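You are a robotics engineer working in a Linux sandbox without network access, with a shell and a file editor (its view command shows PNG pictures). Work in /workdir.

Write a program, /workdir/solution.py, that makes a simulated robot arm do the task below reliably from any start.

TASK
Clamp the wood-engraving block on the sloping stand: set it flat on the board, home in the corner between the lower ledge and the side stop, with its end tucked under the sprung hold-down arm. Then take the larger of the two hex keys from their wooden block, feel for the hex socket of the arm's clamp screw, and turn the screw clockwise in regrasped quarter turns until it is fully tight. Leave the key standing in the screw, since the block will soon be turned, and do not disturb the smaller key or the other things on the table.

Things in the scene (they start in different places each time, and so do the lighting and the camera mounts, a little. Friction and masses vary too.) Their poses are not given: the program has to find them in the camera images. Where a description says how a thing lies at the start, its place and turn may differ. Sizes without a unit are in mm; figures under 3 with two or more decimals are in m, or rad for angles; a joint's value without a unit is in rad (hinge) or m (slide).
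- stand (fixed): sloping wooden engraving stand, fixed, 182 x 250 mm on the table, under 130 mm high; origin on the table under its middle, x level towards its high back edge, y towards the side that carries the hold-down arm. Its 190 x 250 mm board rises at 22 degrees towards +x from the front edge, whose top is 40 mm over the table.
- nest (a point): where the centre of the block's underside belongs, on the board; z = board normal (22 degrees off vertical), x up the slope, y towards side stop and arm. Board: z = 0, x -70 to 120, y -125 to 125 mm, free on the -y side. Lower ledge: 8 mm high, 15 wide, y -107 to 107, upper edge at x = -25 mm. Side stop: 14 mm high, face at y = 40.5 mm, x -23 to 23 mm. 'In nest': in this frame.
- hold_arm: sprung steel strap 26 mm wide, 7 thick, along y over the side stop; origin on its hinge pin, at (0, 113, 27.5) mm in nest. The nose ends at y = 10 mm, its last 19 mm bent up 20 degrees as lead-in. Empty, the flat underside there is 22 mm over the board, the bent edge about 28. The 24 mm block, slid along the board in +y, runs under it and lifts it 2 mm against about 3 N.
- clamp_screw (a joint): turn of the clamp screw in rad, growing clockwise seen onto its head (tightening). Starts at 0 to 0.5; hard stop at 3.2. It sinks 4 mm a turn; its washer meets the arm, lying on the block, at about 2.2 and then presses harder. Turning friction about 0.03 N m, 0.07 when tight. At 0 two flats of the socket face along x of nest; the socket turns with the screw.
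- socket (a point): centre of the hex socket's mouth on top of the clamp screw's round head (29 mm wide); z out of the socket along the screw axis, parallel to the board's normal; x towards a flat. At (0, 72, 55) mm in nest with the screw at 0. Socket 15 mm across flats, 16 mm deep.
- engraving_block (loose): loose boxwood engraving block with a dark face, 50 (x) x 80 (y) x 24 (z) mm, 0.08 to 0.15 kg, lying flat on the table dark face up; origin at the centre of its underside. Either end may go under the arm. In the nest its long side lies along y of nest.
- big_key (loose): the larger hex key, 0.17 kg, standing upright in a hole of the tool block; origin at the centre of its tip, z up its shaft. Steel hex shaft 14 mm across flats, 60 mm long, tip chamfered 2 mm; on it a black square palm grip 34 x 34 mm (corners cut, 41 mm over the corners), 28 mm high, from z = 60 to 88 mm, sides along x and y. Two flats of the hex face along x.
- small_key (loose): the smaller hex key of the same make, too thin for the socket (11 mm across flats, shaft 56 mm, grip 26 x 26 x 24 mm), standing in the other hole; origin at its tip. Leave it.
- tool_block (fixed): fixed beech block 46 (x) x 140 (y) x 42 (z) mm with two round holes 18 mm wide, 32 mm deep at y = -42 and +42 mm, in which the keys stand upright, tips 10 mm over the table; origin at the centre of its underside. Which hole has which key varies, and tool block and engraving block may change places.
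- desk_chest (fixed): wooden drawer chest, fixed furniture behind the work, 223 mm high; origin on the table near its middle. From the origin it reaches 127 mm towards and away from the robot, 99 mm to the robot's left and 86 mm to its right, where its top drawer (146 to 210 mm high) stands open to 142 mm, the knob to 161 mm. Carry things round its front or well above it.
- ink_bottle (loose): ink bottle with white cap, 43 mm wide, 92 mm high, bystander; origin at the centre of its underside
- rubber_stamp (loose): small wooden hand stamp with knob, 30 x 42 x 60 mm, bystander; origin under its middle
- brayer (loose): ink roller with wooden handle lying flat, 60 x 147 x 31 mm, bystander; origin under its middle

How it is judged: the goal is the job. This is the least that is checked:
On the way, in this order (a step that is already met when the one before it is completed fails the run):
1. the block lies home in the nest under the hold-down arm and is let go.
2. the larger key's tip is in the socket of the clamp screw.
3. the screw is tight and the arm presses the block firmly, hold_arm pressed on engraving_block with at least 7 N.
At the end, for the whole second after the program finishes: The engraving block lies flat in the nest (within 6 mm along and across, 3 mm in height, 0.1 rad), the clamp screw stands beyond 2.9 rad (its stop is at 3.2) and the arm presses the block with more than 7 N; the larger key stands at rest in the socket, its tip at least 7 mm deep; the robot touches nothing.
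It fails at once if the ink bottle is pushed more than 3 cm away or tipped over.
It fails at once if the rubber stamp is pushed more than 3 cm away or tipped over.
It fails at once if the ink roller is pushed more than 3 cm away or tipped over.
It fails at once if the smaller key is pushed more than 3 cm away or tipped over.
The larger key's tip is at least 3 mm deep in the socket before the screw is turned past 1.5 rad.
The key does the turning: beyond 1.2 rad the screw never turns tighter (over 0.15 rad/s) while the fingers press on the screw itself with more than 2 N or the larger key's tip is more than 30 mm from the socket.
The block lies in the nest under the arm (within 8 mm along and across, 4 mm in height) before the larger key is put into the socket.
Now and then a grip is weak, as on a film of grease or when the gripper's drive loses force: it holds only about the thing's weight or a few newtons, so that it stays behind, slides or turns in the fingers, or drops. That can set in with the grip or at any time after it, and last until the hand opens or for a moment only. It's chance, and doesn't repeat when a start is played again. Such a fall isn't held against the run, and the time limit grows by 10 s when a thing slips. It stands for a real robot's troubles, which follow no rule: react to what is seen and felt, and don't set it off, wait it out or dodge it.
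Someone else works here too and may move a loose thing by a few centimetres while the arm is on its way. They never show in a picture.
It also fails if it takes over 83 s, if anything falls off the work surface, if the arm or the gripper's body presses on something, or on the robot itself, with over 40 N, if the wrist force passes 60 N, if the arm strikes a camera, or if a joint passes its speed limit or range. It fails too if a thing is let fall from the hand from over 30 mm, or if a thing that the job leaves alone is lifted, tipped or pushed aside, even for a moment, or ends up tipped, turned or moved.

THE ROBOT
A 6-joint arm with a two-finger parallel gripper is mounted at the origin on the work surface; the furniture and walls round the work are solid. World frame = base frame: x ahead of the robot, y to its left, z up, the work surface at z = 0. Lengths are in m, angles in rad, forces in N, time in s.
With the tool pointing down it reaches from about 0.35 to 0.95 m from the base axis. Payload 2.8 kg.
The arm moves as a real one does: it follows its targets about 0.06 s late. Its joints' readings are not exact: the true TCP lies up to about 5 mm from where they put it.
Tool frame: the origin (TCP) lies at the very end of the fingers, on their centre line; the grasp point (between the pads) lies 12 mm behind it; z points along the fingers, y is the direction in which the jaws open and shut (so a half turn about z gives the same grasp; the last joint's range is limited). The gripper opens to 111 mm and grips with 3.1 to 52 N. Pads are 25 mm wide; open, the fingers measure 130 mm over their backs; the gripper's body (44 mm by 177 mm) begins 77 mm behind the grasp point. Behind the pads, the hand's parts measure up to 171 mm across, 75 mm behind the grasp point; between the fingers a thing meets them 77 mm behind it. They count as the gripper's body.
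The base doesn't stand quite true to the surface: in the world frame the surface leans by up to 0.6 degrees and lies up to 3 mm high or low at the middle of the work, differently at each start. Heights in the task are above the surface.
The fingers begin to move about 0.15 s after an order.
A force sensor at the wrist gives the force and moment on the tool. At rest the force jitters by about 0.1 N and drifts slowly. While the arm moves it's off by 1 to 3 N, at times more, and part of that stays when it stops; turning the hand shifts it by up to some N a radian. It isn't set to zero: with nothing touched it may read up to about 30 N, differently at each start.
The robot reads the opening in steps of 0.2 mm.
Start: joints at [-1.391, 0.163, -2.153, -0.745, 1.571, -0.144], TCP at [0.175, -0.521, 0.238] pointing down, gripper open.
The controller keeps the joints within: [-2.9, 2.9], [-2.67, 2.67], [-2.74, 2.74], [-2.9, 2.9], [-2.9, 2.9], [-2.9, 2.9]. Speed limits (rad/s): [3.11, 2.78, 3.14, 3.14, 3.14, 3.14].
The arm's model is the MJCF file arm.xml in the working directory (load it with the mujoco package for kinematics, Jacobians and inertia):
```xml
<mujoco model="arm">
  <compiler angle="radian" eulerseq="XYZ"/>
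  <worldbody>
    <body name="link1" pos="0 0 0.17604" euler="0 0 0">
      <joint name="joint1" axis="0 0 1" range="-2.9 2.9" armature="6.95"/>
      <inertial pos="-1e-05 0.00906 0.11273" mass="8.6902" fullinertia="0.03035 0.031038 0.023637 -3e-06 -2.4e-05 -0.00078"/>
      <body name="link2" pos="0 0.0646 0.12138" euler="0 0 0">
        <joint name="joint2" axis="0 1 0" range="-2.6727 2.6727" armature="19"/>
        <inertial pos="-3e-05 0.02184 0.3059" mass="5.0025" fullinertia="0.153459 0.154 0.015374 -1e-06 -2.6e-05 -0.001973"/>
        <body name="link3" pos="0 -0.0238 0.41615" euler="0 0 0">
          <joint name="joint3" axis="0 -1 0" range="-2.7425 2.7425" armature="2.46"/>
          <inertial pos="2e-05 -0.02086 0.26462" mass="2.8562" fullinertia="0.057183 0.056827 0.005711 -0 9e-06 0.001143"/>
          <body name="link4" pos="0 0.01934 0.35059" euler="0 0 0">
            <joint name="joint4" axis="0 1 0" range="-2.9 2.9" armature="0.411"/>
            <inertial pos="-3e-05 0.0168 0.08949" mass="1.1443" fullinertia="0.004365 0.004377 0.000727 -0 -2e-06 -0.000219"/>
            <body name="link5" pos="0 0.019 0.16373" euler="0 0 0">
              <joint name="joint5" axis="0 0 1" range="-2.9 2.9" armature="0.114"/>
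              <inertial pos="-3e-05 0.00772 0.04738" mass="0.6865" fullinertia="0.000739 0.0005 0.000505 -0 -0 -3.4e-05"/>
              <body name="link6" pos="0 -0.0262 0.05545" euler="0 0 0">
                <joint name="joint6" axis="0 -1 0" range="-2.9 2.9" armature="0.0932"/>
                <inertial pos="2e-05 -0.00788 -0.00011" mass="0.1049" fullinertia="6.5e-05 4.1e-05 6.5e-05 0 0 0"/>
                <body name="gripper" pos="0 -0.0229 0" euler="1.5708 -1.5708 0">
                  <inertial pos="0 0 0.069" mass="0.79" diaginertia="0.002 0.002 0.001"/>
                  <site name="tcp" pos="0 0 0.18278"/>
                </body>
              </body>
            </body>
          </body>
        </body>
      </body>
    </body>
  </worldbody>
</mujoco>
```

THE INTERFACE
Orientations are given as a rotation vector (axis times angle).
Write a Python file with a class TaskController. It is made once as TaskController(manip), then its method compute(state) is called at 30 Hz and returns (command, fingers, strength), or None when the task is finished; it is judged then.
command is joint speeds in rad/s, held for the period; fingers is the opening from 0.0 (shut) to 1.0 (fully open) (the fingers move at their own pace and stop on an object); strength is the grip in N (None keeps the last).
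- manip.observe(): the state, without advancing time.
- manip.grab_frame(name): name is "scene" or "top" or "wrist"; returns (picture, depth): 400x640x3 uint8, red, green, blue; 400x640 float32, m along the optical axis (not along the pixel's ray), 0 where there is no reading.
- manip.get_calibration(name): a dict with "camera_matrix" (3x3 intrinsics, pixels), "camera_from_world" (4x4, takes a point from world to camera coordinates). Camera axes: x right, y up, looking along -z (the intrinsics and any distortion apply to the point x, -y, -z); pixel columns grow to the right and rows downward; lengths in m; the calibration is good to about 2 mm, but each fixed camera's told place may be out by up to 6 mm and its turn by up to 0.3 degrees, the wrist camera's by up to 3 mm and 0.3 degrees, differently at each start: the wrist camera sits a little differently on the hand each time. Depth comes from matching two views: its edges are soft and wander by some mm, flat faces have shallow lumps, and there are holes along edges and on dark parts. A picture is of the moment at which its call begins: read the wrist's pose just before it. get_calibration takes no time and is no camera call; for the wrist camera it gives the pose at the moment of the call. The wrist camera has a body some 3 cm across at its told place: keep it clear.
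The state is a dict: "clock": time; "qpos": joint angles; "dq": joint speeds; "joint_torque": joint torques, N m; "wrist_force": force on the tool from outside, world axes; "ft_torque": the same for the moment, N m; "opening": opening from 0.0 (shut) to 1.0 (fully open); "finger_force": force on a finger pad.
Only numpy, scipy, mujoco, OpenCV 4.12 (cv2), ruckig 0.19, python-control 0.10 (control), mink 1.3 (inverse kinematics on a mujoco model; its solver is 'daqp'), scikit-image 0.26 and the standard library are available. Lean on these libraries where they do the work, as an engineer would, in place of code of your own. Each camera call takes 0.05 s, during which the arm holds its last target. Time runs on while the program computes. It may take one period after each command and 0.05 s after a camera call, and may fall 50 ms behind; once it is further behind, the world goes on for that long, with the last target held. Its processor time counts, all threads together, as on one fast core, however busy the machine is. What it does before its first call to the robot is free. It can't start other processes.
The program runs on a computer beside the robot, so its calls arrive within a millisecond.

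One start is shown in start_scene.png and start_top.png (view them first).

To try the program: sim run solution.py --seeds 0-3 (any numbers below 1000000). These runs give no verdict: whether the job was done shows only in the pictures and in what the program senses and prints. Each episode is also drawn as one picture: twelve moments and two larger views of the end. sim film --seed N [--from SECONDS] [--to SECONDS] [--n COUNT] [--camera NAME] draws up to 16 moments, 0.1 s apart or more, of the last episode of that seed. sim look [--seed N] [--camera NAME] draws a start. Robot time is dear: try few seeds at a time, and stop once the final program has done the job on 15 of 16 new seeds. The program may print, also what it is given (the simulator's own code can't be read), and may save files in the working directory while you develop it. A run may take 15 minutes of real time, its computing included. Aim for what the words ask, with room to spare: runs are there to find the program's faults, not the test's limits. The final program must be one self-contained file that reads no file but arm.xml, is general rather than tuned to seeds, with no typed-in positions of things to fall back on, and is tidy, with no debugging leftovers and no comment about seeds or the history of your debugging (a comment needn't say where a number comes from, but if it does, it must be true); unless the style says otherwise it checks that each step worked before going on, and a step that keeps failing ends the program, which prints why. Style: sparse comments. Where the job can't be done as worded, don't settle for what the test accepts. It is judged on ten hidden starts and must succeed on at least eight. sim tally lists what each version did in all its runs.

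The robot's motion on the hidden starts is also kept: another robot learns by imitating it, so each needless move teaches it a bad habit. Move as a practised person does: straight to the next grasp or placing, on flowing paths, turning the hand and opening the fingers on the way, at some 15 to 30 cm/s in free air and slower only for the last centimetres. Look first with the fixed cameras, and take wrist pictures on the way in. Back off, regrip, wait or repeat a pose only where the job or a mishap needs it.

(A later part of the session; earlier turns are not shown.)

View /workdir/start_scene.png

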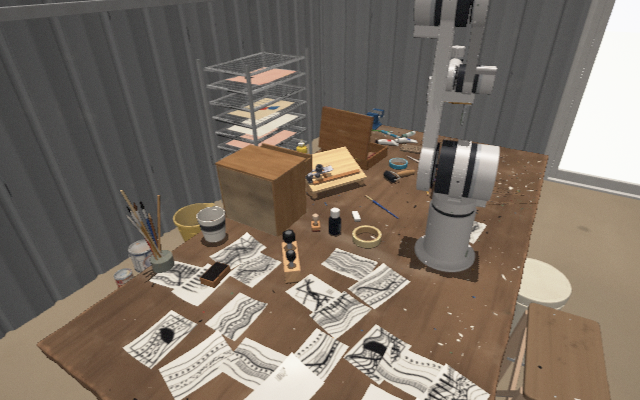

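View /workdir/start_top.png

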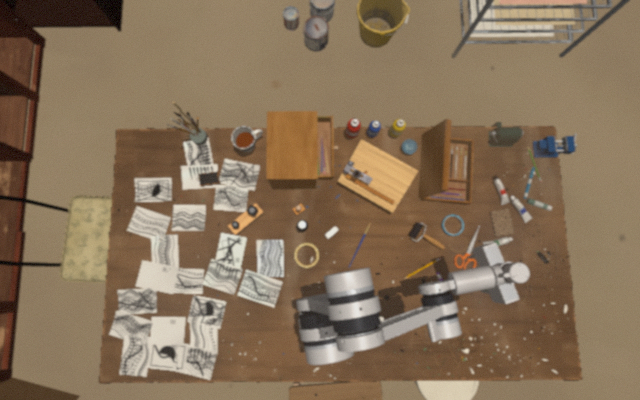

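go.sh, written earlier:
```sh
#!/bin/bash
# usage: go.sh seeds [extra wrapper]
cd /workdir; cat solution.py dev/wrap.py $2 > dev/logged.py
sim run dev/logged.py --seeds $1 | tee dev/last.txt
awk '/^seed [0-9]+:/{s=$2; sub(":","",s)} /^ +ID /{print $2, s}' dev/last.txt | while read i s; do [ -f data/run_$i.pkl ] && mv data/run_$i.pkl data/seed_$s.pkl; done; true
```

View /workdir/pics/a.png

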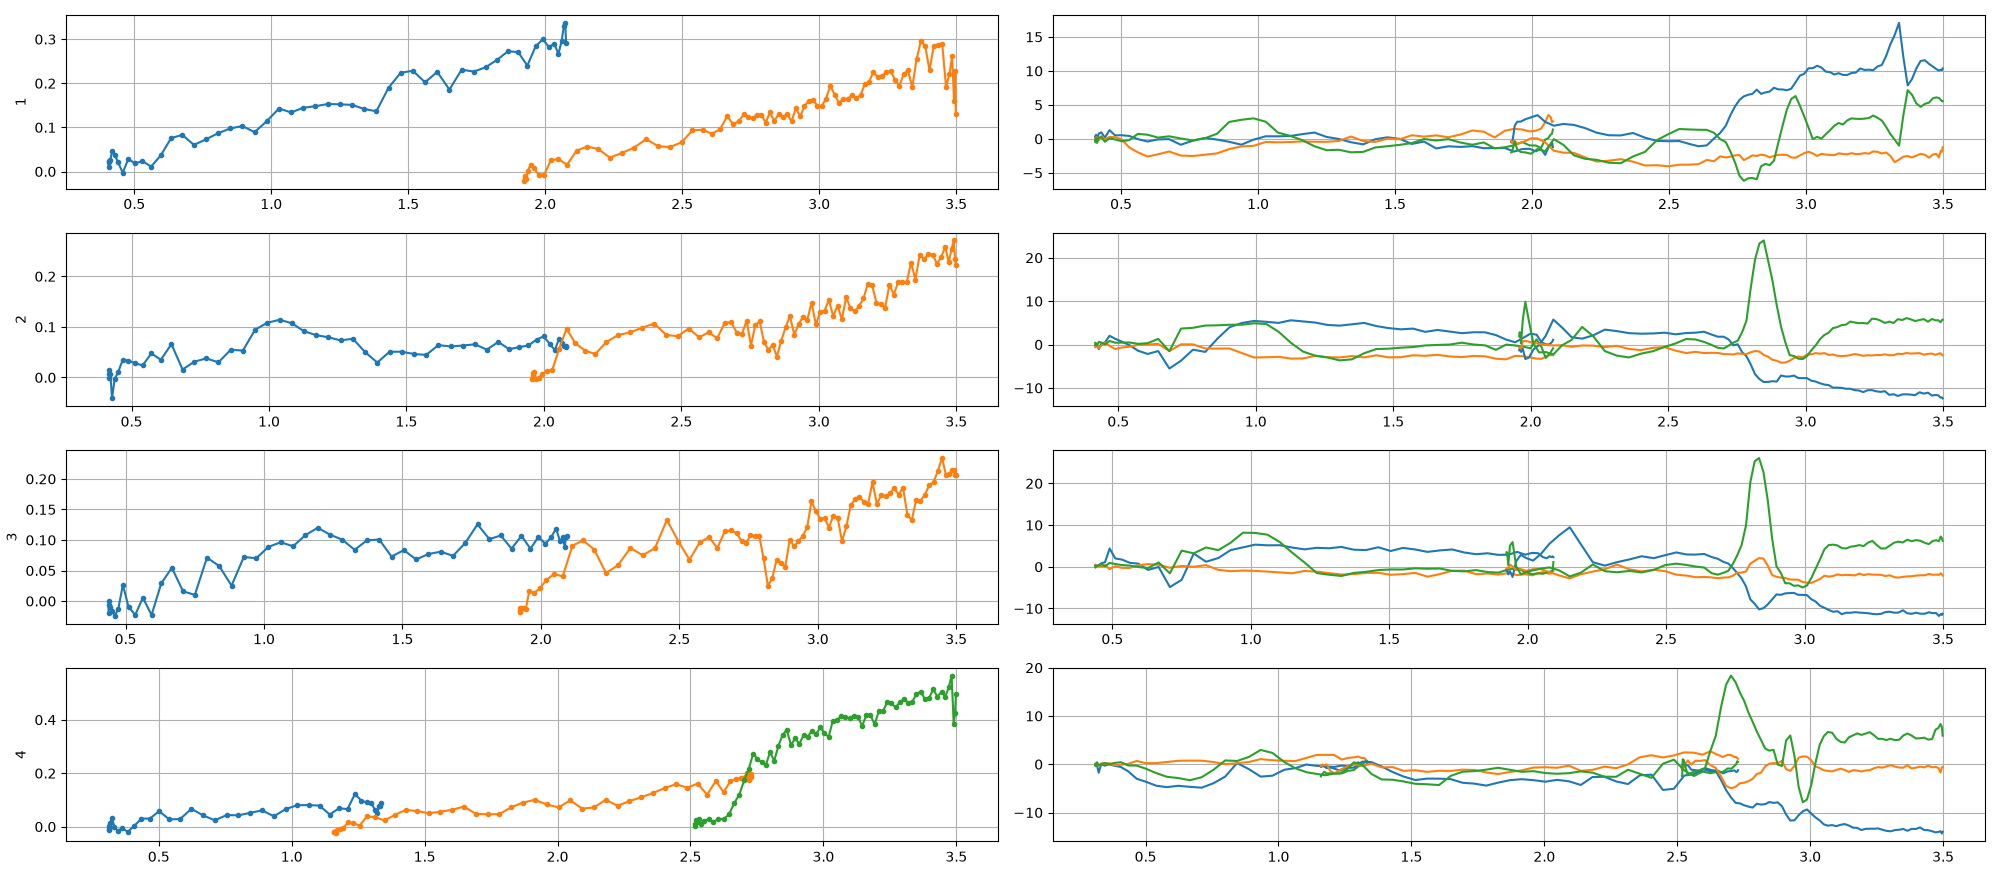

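```bash
cd /workdir && sed -n 1,520p solution.py
```

```bash
cd /workdir && sed -n 521,1100p solution.py
```

```bash
cd /workdir && cat dev/go.sh dev/wrap.py dev/ed.py dev/t8.py dev/plot.py; sim tally | tail -30
```

```text
"""Clamp the engraving block on its stand and tighten the clamp screw with the larger hex key."""
from collections import deque, namedtuple

import cv2
import mink
import mujoco
import numpy as np
import ruckig
from scipy.ndimage import uniform_filter1d
from scipy.optimize import least_squares
from scipy.spatial.distance import cdist
from scipy.spatial.transform import Rotation

cv2.setNumThreads(1)

DT = 1 / 30
QUARTER = np.pi / 2
SIXTH = np.pi / 3
DOWN = np.diag([1.0, -1.0, -1.0])

STROKE = 0.111
CAMERA = np.array([0.085, 0.002, -0.162])
BODY_FACE, BODY_EDGE = 0.022, -0.096
FORCE_SENSOR = np.array([0.0, 0.0, -0.183])
SERVO_STIFFNESS = np.array([2600.0, 4400.0, 2330.0, 730.0, 330.0, 210.0])
SERVO_LAG = 0.052
JOINT_FRICTION = np.array([15.0, 22.0, 10.5, 4.2, 0.9, 0.7])

SLOPE = np.radians(22)
BLOCK = np.array([0.050, 0.080, 0.024])
KEY_WIDTH, KEY_SHAFT, KEY_LENGTH, KEY_TOP = 0.034, 0.060, 0.088, 0.098
KEY_LYING = 0.165  # slope of a key that rests on its tip and grip
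SOCKET_Y, SOCKET_Z, SOCKET_DEPTH = 0.072, 0.055, 0.016
SCREW_STOP, SCREW_PITCH = 3.2, 0.004 / (2 * np.pi)
CHEST_HALF, CHEST_LEFT, CHEST_RIGHT, CHEST_TOP, DRAWER_FRONT = 0.127, 0.099, -0.086, 0.223, -0.142
CHEST_BOXES = np.array([[(-CHEST_HALF, CHEST_RIGHT, -1), (CHEST_HALF, CHEST_LEFT, CHEST_TOP)],
                        [(-0.115, DRAWER_FRONT, -1), (0.115, 0, 0.21)],
                        [(-0.012, -0.161, -1), (0.012, 0, 0.19)]])

FAST, SLOW = 0.28, 0.08
HAND_HEIGHT, LOAD_HEIGHT = 0.165, 0.145
BLOCK_PINCH = 0.012  # fingertips over the block's underside, clear of the ledge
BLOCK_GRIP, KEY_GRIP = 30.0, 50.0
BLOCK_GAP, KEY_GAP, REGRASP_GAP = 0.074, 0.066, 0.050
TRIES = 5

# The key is loose in the socket: it rests tilted downhill, and it lags and leads the screw.
REST_TILT, PLAY, WIND_UP = -0.09, 0.25, 0.3
# Held straight it slips before the screw is tight, so for the last stretch it is cocked and pressed aside.
COCK_FROM, COCK_TILT, COCK_FORCE = 2.75, 0.21, 13.0
ARC = 1.85
TURNS = np.radians(np.arange(-180, 151, 15))


class Stop(Exception):
    """The job cannot go on."""


class Mishap(Exception):
    """A step went wrong and may be tried again."""


# ---------------------------------------------------------------- geometry

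def rot(x=0.0, y=0.0, z=0.0):
    return cv2.Rodrigues(np.array([x, y, z], float))[0]


def wrap(angle, period=2 * np.pi):
    return (angle + period / 2) % period - period / 2


def tilt_to(normal):
    across = np.hypot(normal[0], normal[1])
    return np.array([-normal[1], normal[0]]) * np.arctan2(across, normal[2]) / max(across, 1e-9)


class Frame(namedtuple("Frame", "p R")):
    def out(self, local):
        return np.asarray(local) @ self.R.T + self.p

    def into(self, world):
        return (np.asarray(world) - self.p) @ self.R

    def moved(self, x=0.0, y=0.0, z=0.0, turn=0.0):
        return Frame(self.out([x, y, z]), self.R @ rot(z=turn))

    @property
    def yaw(self):
        flat = rot(*tilt_to(self.R[:, 2])).T @ self.R
        return np.arctan2(flat[1, 0], flat[0, 0])


WORLD = Frame(np.zeros(3), np.eye(3))


def pose(frame, lean=0.0):
    """Hand pose as (x, y, z, two tilts, yaw, lean): a work frame, and the hand's lean about its jaw axis."""
    ahead = np.arctan2(frame.p[1], frame.p[0])
    return np.r_[frame.p, tilt_to(frame.R[:, 2]), ahead + wrap(frame.yaw - ahead), lean]


def work_frame(x):
    return Frame(x[:3].copy(), rot(x[3], x[4]) @ rot(z=x[5]))


def hand_frame(x, point=(0.0, 0.0, 0.0)):
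    R = work_frame(x).R @ rot(y=x[6]) @ DOWN
    return Frame(x[:3] - R @ point, R)


def shifted(x, by):
    return np.r_[x[:3] + by, x[3:]]


def at_height(x, z):
    return np.r_[x[:2], z, x[3:]]


def rectangle(x, y, half_x, half_y):
    return np.maximum(np.abs(x) - half_x, np.abs(y) - half_y)


def hexagon(x, y, flats):
    return np.maximum(np.abs(x), 0.5 * np.abs(x) + 0.866 * np.abs(y)) - flats / 2


def key_grip(x, y):
    return np.maximum(0.707 * (np.abs(x) + np.abs(y)) - 0.0205, rectangle(x, y, KEY_WIDTH / 2, KEY_WIDTH / 2))


def key_top(x, y):
    return key_grip(x, y) + 0.001


def screw_head(x, y):
    return np.maximum(np.hypot(x, y) - 0.0145, -hexagon(x, y, 0.015))


def key_solid(p):
    x, y, z = p.T
    shaft = np.maximum(np.hypot(x, y) - 0.0073, np.maximum(-z, z - KEY_SHAFT))
    grip = np.maximum(key_grip(x, y), np.maximum(KEY_SHAFT - z, z - KEY_LENGTH))
    return np.minimum(shaft, grip)


# ---------------------------------------------------------------- vision

Match = namedtuple("Match", "error x y turn")


def fit_plane(frame, local, bands):
    """The frame, laid onto the plane that most of the points near its z = 0 belong to."""
    if len(local) < 50:
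        raise Mishap("a surface is not in view")
    A = np.c_[local[:, :2], np.ones(len(local))]
    c = np.array([0.0, 0.0, np.median(local[:, 2])])
    for band in bands:
        near = np.abs(local[:, 2] - A @ c) < band
        c = np.linalg.lstsq(A[near], local[near, 2], rcond=None)[0]
    return Frame(frame.out([0, 0, c[2]]), frame.R @ rot(*tilt_to([-c[0], -c[1], 1.0])))


def vertex(a, b, c):
    return 0.5 * (a - c) / max(a - 2 * b + c, 1e-12)


def match(values, seen, cell, model, radius, turns, unseen):
    """Best place and turn of model(x, y) -> (values, weights) in a map, measured from the map's middle."""
    n = int(radius / cell)
    X, Y = np.mgrid[-n:n + 1, -n:n + 1].astype(np.float32) * cell
    seen = seen.astype(np.float32)
    first = (values * seen).astype(np.float32)
    second = (first * values).astype(np.float32)
    errors = []
    for turn in turns:
        c, s = float(np.cos(turn)), float(np.sin(turn))
        t, w = model(c * X + s * Y, c * Y - s * X)
        sums = [cv2.matchTemplate(a, b.astype(np.float32), cv2.TM_CCORR)
                for a, b in ((second, w), (first, -2 * w * t), (seen, w * (t * t - unseen ** 2)))]
        errors.append(sum(sums) / w.sum() + unseen ** 2)
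    errors = np.pad(errors, 1, mode="reflect")
    k, i, j = np.add(np.unravel_index(errors[1:-1, 1:-1, 1:-1].argmin(), np.subtract(errors.shape, 2)), 1)
    step = turns[1] - turns[0] if len(turns) > 1 else 0.0
    return Match(np.sqrt(max(errors[k, i, j], 0.0)),
                 (i - 1 + n + vertex(*errors[k, i - 1:i + 2, j]) - (values.shape[0] - 1) / 2) * cell,
                 (j - 1 + n + vertex(*errors[k, i, j - 1:j + 2]) - (values.shape[1] - 1) / 2) * cell,
                 turns[k - 1] + step * vertex(*errors[k - 1:k + 2, i, j]))


class View:
    """One colour and depth picture, with the camera's pose."""

    def __init__(self, calibration, colour, depth, hand):
        self.K = calibration["camera_matrix"]
        T = np.linalg.inv(calibration["camera_from_world"])
        self.camera = Frame(T[:3, 3], T[:3, :3])
        self.colour, self.depth, self.hand = colour, depth, hand

    def shift(self, offset):
        self.camera = Frame(self.camera.p + self.hand.R @ offset, self.camera.R)

    def pixels(self, world):
        c = self.camera.into(world)
        depth = np.maximum(-c[..., 2], 1e-3)
        return self.K[0, 2] + self.K[0, 0] * c[..., 0] / depth, self.K[1, 2] - self.K[1, 1] * c[..., 1] / depth

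    def unproject(self, u, v, depth, frame):
        c = np.stack([(u - self.K[0, 2]) / self.K[0, 0] * depth, (self.K[1, 2] - v) / self.K[1, 1] * depth, -depth], -1)
        return c @ (self.camera.R.T @ frame.R) + frame.into(self.camera.p)

    def points(self, frame, lo, hi, step=1):
        """The points inside a box of the frame, in the frame's coordinates."""
        corners = np.array(np.meshgrid(*zip(lo, hi))).reshape(3, -1).T
        u, v = self.pixels(frame.out(corners))
        rows, cols = self.depth.shape
        v, u = np.mgrid[int(np.clip(v.min(), 0, rows)):int(np.clip(v.max() + 1, 0, rows)):step,
                        int(np.clip(u.min(), 0, cols)):int(np.clip(u.max() + 1, 0, cols)):step]
        p = self.unproject(u, v, self.depth[v, u], frame)[self.depth[v, u] > 0]
        return p[np.all((p > lo) & (p < hi), axis=1)]

    def heights(self, frame, half_x, half_y, cell):
        """How far over the frame's plane the surface is that shows at each place of that plane."""
        nx, ny = int(half_x / cell), int(half_y / cell)
        x, y = np.mgrid[-nx:nx + 1, -ny:ny + 1] * cell
        u, v = (a.astype(np.float32) for a in self.pixels(frame.out(np.stack([x, y, 0 * x], -1))))
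        depth = cv2.remap(self.depth, u, v, cv2.INTER_NEAREST)
        return self.unproject(u, v, depth, frame)[..., 2], depth > 0

    def face(self, frame, outline, radius, reach, turns, cell, drop=0.003, rim=0.006):
        """Find a raised face with the given outline in the frame's plane. Returns its frame and the misfit."""
        h, seen = self.heights(frame, radius + rim + reach, radius + rim + reach, cell)

        def model(x, y):
            d = outline(x, y)
            return np.clip(0.5 - d / (2 * cell), 0, 1), np.clip((rim - np.abs(d)) / cell, 0, 1)

        raised = np.clip(h / drop + 1.5, 0, 1)
        m = match(raised, seen & (h < 2 * drop), cell, model, radius + rim, np.radians(turns), 0.4)
        # Seen aslant, the top of the near wall passes for a part of the face.
        eye = frame.into(self.camera.p) - [m.x, m.y, 0]
        x, y = [m.x, m.y] - 0.75 * drop * eye[:2] / eye[2]
        return frame.moved(x, y, turn=m.turn), m.error

    def is_dark(self, world):
        """Whether the block shows its dark face at this place rather than the red of bare wood."""
        u, v = self.pixels(world)
        red, _, blue = cv2.getRectSubPix(self.colour, (5, 5), (float(u), float(v))).mean((0, 1))
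        return red - blue < 30


def camera_offset(view):
    """The error of the wrist camera's told place, from how the open hand shows in it."""
    x, y, z = view.points(view.hand, (-0.015, -0.07, -0.115), (0.03, 0.07, 0.0), 2).T
    face = np.median(x[(z < -0.1) & (np.abs(y) < 0.05)])
    edge = np.percentile(z[(np.abs(x - face) < 0.0015) & (np.abs(y) < 0.04)], 99)
    pads = (z > -0.04) & (z < -0.01) & (np.abs(x - face + BODY_FACE) < 0.007)
    middle = (np.median(y[pads & (y < 0)]) + np.median(y[pads & (y > 0)])) / 2
    return np.array([BODY_FACE - face, -middle, BODY_EDGE - edge])


def on_board(nest, world):
    x, y, _ = np.moveaxis(nest.into(world), -1, 0)
    return rectangle(x - 0.025, y, 0.095, 0.125) < 0


class Survey:
    """A height map of the table, for finding things roughly. Given the nest, its board counts as table."""
    CELL = 0.004
    MIDDLE = np.array([0.5, 0.0])
    HALF = np.array([100, 180])

    def __init__(self, view, ceiling=0.26, nest=None):
        half = self.HALF * self.CELL
        lo, hi = np.r_[self.MIDDLE - half, -0.04], np.r_[self.MIDDLE + half, ceiling]
        p = view.points(WORLD, lo, hi)
        height = fit_plane(WORLD, p[p[:, 2] < 0.035][::5], (0.03, 0.015, 0.008, 0.008)).into(p)[:, 2]
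        if nest is not None:
            over = nest.into(p)[:, 2]
            height = np.where(on_board(nest, p) & (over > -0.015), over, height)
        shape = 2 * self.HALF + 1
        index = np.ravel_multi_index(np.rint((p[:, :2] - lo[:2]) / self.CELL).astype(int).T, shape)

        def spread(weights):
            return cv2.GaussianBlur(np.bincount(index, weights, shape.prod()).reshape(shape), (3, 3), 0.6)

        count = spread(np.ones(len(p)))
        self.height = spread(height) / np.maximum(count, 1e-6)
        self.seen = count > 0.05

    def find(self, model, radius, turns, top, height=None, hidden=False):
        """The best match as (misfit in shares of the height top, frame on the table)."""
        height = np.clip((self.height if height is None else height), -top, 2 * top)
        m = match(height, self.seen & np.logical_not(hidden), self.CELL, model, radius, np.radians(turns), 0.5 * top)
        return m.error / top, WORLD.moved(self.MIDDLE[0] + m.x, self.MIDDLE[1] + m.y, turn=m.turn)

    def chest(self):
        def model(x, y):
            d = rectangle(x, y - (CHEST_LEFT + CHEST_RIGHT) / 2, CHEST_HALF, (CHEST_LEFT - CHEST_RIGHT) / 2)
            return np.clip(0.3 - d / 0.012, 0, 1), d < 0.02

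        return self.find(model, 0.15, [0], 1.0, np.clip((self.height - CHEST_TOP) / 0.05 + 1, 0, 1))

    def nest(self):
        def model(x, y):
            d = rectangle(x, y, 0.088, 0.125)
            return (0.04 + (x + 0.088) * np.tan(SLOPE)) * (d < 0), (np.abs(d) > 0.007) & (d < 0.02) & (x < 0.08)

        overhung = cv2.dilate((self.height > 0.135).astype(np.uint8), np.ones((5, 5))) > 0
        error, stand = self.find(model, 0.18, np.arange(-90, 91, 6), 0.06, hidden=overhung)
        return error, Frame(stand.out([-0.025 * np.cos(SLOPE), 0, 0.04 + 0.07 * np.sin(SLOPE)]), stand.R @ rot(y=-SLOPE))

    def block(self, size):
        def model(x, y):
            d = rectangle(x, y, size[0] / 2, size[1] / 2)
            return size[2] * np.clip(0.5 - d / 0.008, 0, 1), d < 0.016

        return self.find(model, 0.07, np.arange(-100, 101, 12.5), size[2])

    def tool_block(self):
        def model(x, y):
            d = rectangle(x, y, 0.023, 0.07)
            return np.where(np.hypot(x, np.abs(y) - 0.042) < 0.015, 0.085, 0.042 * (d < 0)), d < 0.016

        return self.find(model, 0.095, np.arange(-100, 101, 10), 0.06)

    def larger_key(self, tool_block):
        keys = [tool_block.moved(0, y, KEY_TOP - KEY_LENGTH) for y in (-0.042, 0.042)]
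        return max(keys, key=lambda key: np.maximum(self.columns(key.p, 0.026)[:, 2] - 0.045, 0).sum())

    def lying_key(self):
        """The frame lies under the foot of the grip, with x towards the tip."""
        def model(x, y):
            grip, shaft = rectangle(x + 0.012, y, 0.014, 0.017), rectangle(x - 0.03, y, 0.03, 0.008)
            heights = np.maximum(0.035 * np.clip(0.5 - grip / 0.008, 0, 1),
                                 (0.024 - KEY_LYING * x) * np.clip(0.5 - shaft / 0.008, 0, 1))
            return heights, np.minimum(grip, shaft) < 0.014

        return self.find(model, 0.076, np.arange(-190, 191, 10), 0.03)

    def columns(self, near, radius):
        """Whatever stands on the table round a place, as (x, y, height)."""
        cells = np.argwhere(self.seen & (cv2.medianBlur(self.height.astype(np.float32), 3) > 0.03))
        p = np.c_[self.MIDDLE + (cells - self.HALF) * self.CELL, self.height[tuple(cells.T)]]
        return p[np.linalg.norm(p[:, :2] - near[:2], axis=1) < radius]


def see_surface(view, near):
    """The table or board on which the frame near lies, at its place."""
    if near.R[2, 2] > 0.98:
        near = WORLD.moved(near.p[0], near.p[1])
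    return fit_plane(near, view.points(near, (-0.14, -0.14, -0.018), (0.14, 0.14, 0.018), 4), (0.008, 0.004, 0.003))


def see_block(view, guess, size):
    """The centre of the block's underside; size is its extent as it lies."""
    def outline(x, y):
        return rectangle(x, y, size[0] / 2, size[1] / 2)

    top = see_surface(view, guess).moved(z=size[2])
    face, _ = view.face(top, outline, 0.048, 0.075, np.arange(-100, 101, 10), 0.003, 0.005, 0.012)
    half = np.r_[0.35 * size[:2], 0.012]
    propped = fit_plane(face, view.points(face, -half, half), (0.008, 0.003, 0.002))
    if propped.R[:, 2] @ face.R[:, 2] < np.cos(0.05):
        face = propped
    face, error = view.face(face, outline, 0.048, 0.006, np.arange(-8, 9, 2), 0.001)
    if error > 0.38:
        raise Mishap("the block is not where it was seen")
    return face.moved(z=-size[2])


def see_standing_key(view, guess):
    top = see_surface(view, guess).moved(z=KEY_TOP)
    face, _ = view.face(top, key_top, 0.022, 0.1, np.arange(-50, 51, 10), 0.0015)
    face, error = view.face(face, key_top, 0.022, 0.005, np.arange(-16, 17, 4), 0.0007)
    if error > 0.4:
        raise Mishap("the larger key is not in the tool block")
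    return face.moved(z=-KEY_LENGTH)


def see_socket(view, guess, reach):
    """The socket's mouth, with x towards a flat; the guess gives the axis."""
    mouth, _ = view.face(guess, screw_head, 0.015, reach, np.arange(-30, 31, 10), 0.001, 0.004, 0.004)
    top = view.points(mouth, (-0.013, -0.013, -0.005), (0.013, 0.013, 0.005))
    top = top[np.abs(np.hypot(top[:, 0], top[:, 1]) - 0.0112) < 0.0018]
    if len(top) < 20:
        raise Mishap("the clamp screw is not in view")
    mouth = mouth.moved(z=np.median(top[:, 2]))
    mouth, error = view.face(mouth, screw_head, 0.015, 0.002, np.arange(-20, 21, 5), 0.0004, 0.0025, 0.003)
    if error > 0.42:
        raise Mishap("the clamp screw is not in view")
    return mouth


def see_nest(view, guess):
    """The nest, from the board's plane, the run of the ledge and the screw's head; and the screw's turn."""
    board = view.points(guess, (-0.06, -0.11, -0.02), (0.11, 0.11, 0.02), 3)
    nest = fit_plane(guess, board, (0.006, 0.003, 0.002))
    ledge, _ = view.face(nest.moved(-0.0325, 0, 0.008), lambda x, y: rectangle(x, y, 0.0075, 0.107),
                         0.107, 0.024, np.arange(-7.5, 8, 1.5), 0.002)
    nest = Frame(nest.p, ledge.R)
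    mouth = see_socket(view, nest.moved(0, SOCKET_Y, SOCKET_Z), 0.03)
    x, y, _ = nest.into(mouth.p)
    return nest.moved(x, y - SOCKET_Y), 0.25 + wrap(nest.yaw - mouth.yaw - 0.25, SIXTH)


def see_drawer(view, chest):
    """The chest, shifted to where its drawer's front shows, if it does."""
    p = view.points(chest, (-0.1, DRAWER_FRONT - 0.02, 0.152), (-0.025, DRAWER_FRONT + 0.02, 0.2), 2)
    p = p[np.linalg.norm(chest.out(p) - view.hand.out([0, 0, -0.08]), axis=1) > 0.11]
    return chest.moved(0, np.percentile(p[:, 1], 25) - DRAWER_FRONT) if len(p) > 100 else chest


def see_held_block(view, guess):
    """The block in the fingers: the guess (x along the block) slid and turned to fit."""
    top = guess.moved(z=BLOCK[2])
    top = fit_plane(top, view.points(top, (-0.03, -0.02, -0.02), (0.03, 0.02, 0.02), 2), (0.01, 0.003, 0.002))
    face = view.points(top, (-0.07, -0.018, -0.002), (0.07, 0.018, 0.002))
    normal = guess.R.T @ top.R[:, 2]
    top = Frame(top.p, guess.R @ rot(y=np.arctan2(normal[0], normal[2])))
    return top.moved(np.percentile(face[:, 0], 99.5) - BLOCK[1] / 2, 0, -BLOCK[2])


def fit_key(view, guess, half_width):
    """The key near a guess whose x faces the camera, from the points within half_width of its xz plane."""
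    middle = np.array([0.0, 0.0, 0.074])
    p = view.points(guess, (-0.035, -half_width, 0.018), (0.035, half_width, 0.115))
    if len(p) < 200:
        raise Mishap("the key is not in view")
    p = p[::max(len(p) // 800, 1)] - middle

    def misfit(v):
        return np.r_[key_solid((p - v[:3]) @ rot(*v[3:]) + middle), 0.01 * v[3:]]

    v = np.zeros(6)
    for scale in (0.003, 0.0006):
        v = least_squares(misfit, v, loss="soft_l1" if scale > 0.001 else "cauchy", f_scale=scale,
                          x_scale=(1, 1, 1, 20, 20, 50), max_nfev=10).x
    if np.mean(np.abs(misfit(v)) < 0.0012) < 0.6:
        raise Mishap("the key is not where it should be")
    return Frame(guess.out(middle + v[:3]), guess.R @ rot(*v[3:])).moved(z=-middle[2])


def see_flats(view, key):
    """The turn from the key frame's x to a flat of the shaft: none or a quarter."""
    x, y, _ = view.points(key, (0.0, -0.0055, 0.018), (0.012, 0.0055, 0.042)).T
    return QUARTER * np.argmin([np.std(hexagon(x, y, 0.014)), np.std(hexagon(y, x, 0.014))])


# ---------------------------------------------------------------- touch

class ForceSensor:
    """The wrist's wrench, less an offset that turns with the hand and is learnt while the hand is empty."""

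    def __init__(self):
        self.recent = deque(maxlen=8)
        self.normal, self.moment = np.diag([0.3] * 9 + [1e-6] * 6), np.zeros(15)
        self.model, self.zero = np.zeros(15), np.zeros(6)

    def add(self, state, R):
        A = np.c_[np.zeros((6, 9)), np.eye(6)]
        A[:3, :3] = A[3:, 3:6] = R
        A[3:, 6:9] = np.cross(R.T, [0, 0, 1]).T
        reading = np.r_[state["wrist_force"], state["ft_torque"]]
        self.recent.append((A, reading))
        if len(self.recent) == 1:
            self.tare()
        if state["finger_force"] < 0.1 and np.linalg.norm(self.wrench(1)[:3]) < 8.0:
            self.normal += A.T @ A
            self.moment += A.T @ reading

    def tare(self):
        self.model = np.linalg.solve(self.normal, self.moment)
        self.zero = np.median([reading - A @ self.model for A, reading in self.recent], axis=0)

    def wrench(self, samples=2):
        return np.mean([reading - A @ self.model for A, reading in list(self.recent)[-samples:]], axis=0) - self.zero

    @property
    def force(self):
        return self.wrench()[:3]


# ---------------------------------------------------------------- motion

class Arm:
    def __init__(self):
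        self.model = mujoco.MjModel.from_xml_path("arm.xml")
        self.state = mink.Configuration(self.model)
        self.task = mink.FrameTask("tcp", "site", position_cost=1.0, orientation_cost=0.03)
        self.limit = mink.ConfigurationLimit(self.model, gain=0.3, min_distance_from_limits=0.02)

    def hand(self, q):
        self.state.update(q)
        return Frame(self.state.data.site_xpos[0].copy(), self.state.data.site_xmat[0].reshape(3, 3).copy())

    def solve(self, hand, q, steps=2):
        """Joints for a hand frame. At a joint limit the hand's tilt gives way, not its place."""
        self.task.set_target(mink.SE3.from_rotation_and_translation(mink.SO3.from_matrix(hand.R), hand.p))
        for _ in range(steps):
            self.state.update(q)
            q = q + mink.solve_ik(self.state, [self.task], 1.0, "daqp", damping=1e-6, limits=[self.limit])
        return q

    def joints(self, x):
        """Joints for a pose, starting from the hand-down posture and heedless of the limits."""
        hand = hand_frame(x)
        ahead = np.arctan2(x[1], x[0]) - 0.15
        q = np.array([ahead, 0.6, -2.2, -1.3, QUARTER, ahead - x[5]])
        J = np.zeros((6, 6))
        for _ in range(6):
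            now = self.hand(q)
            mujoco.mj_jacSite(self.model, self.state.data, J[:3], J[3:], 0)
            error = np.r_[hand.p - now.p, Rotation.from_matrix(hand.R @ now.R.T).as_rotvec()]
            q = q + np.clip(J.T @ np.linalg.solve(J @ J.T + 1e-5 * np.eye(6), error), -0.6, 0.6)
        return q if np.linalg.norm(error) < 0.01 else np.full(6, np.pi)

    def torques(self, q, dq, ddq):
        data = self.state.data
        self.state.update(q)
```

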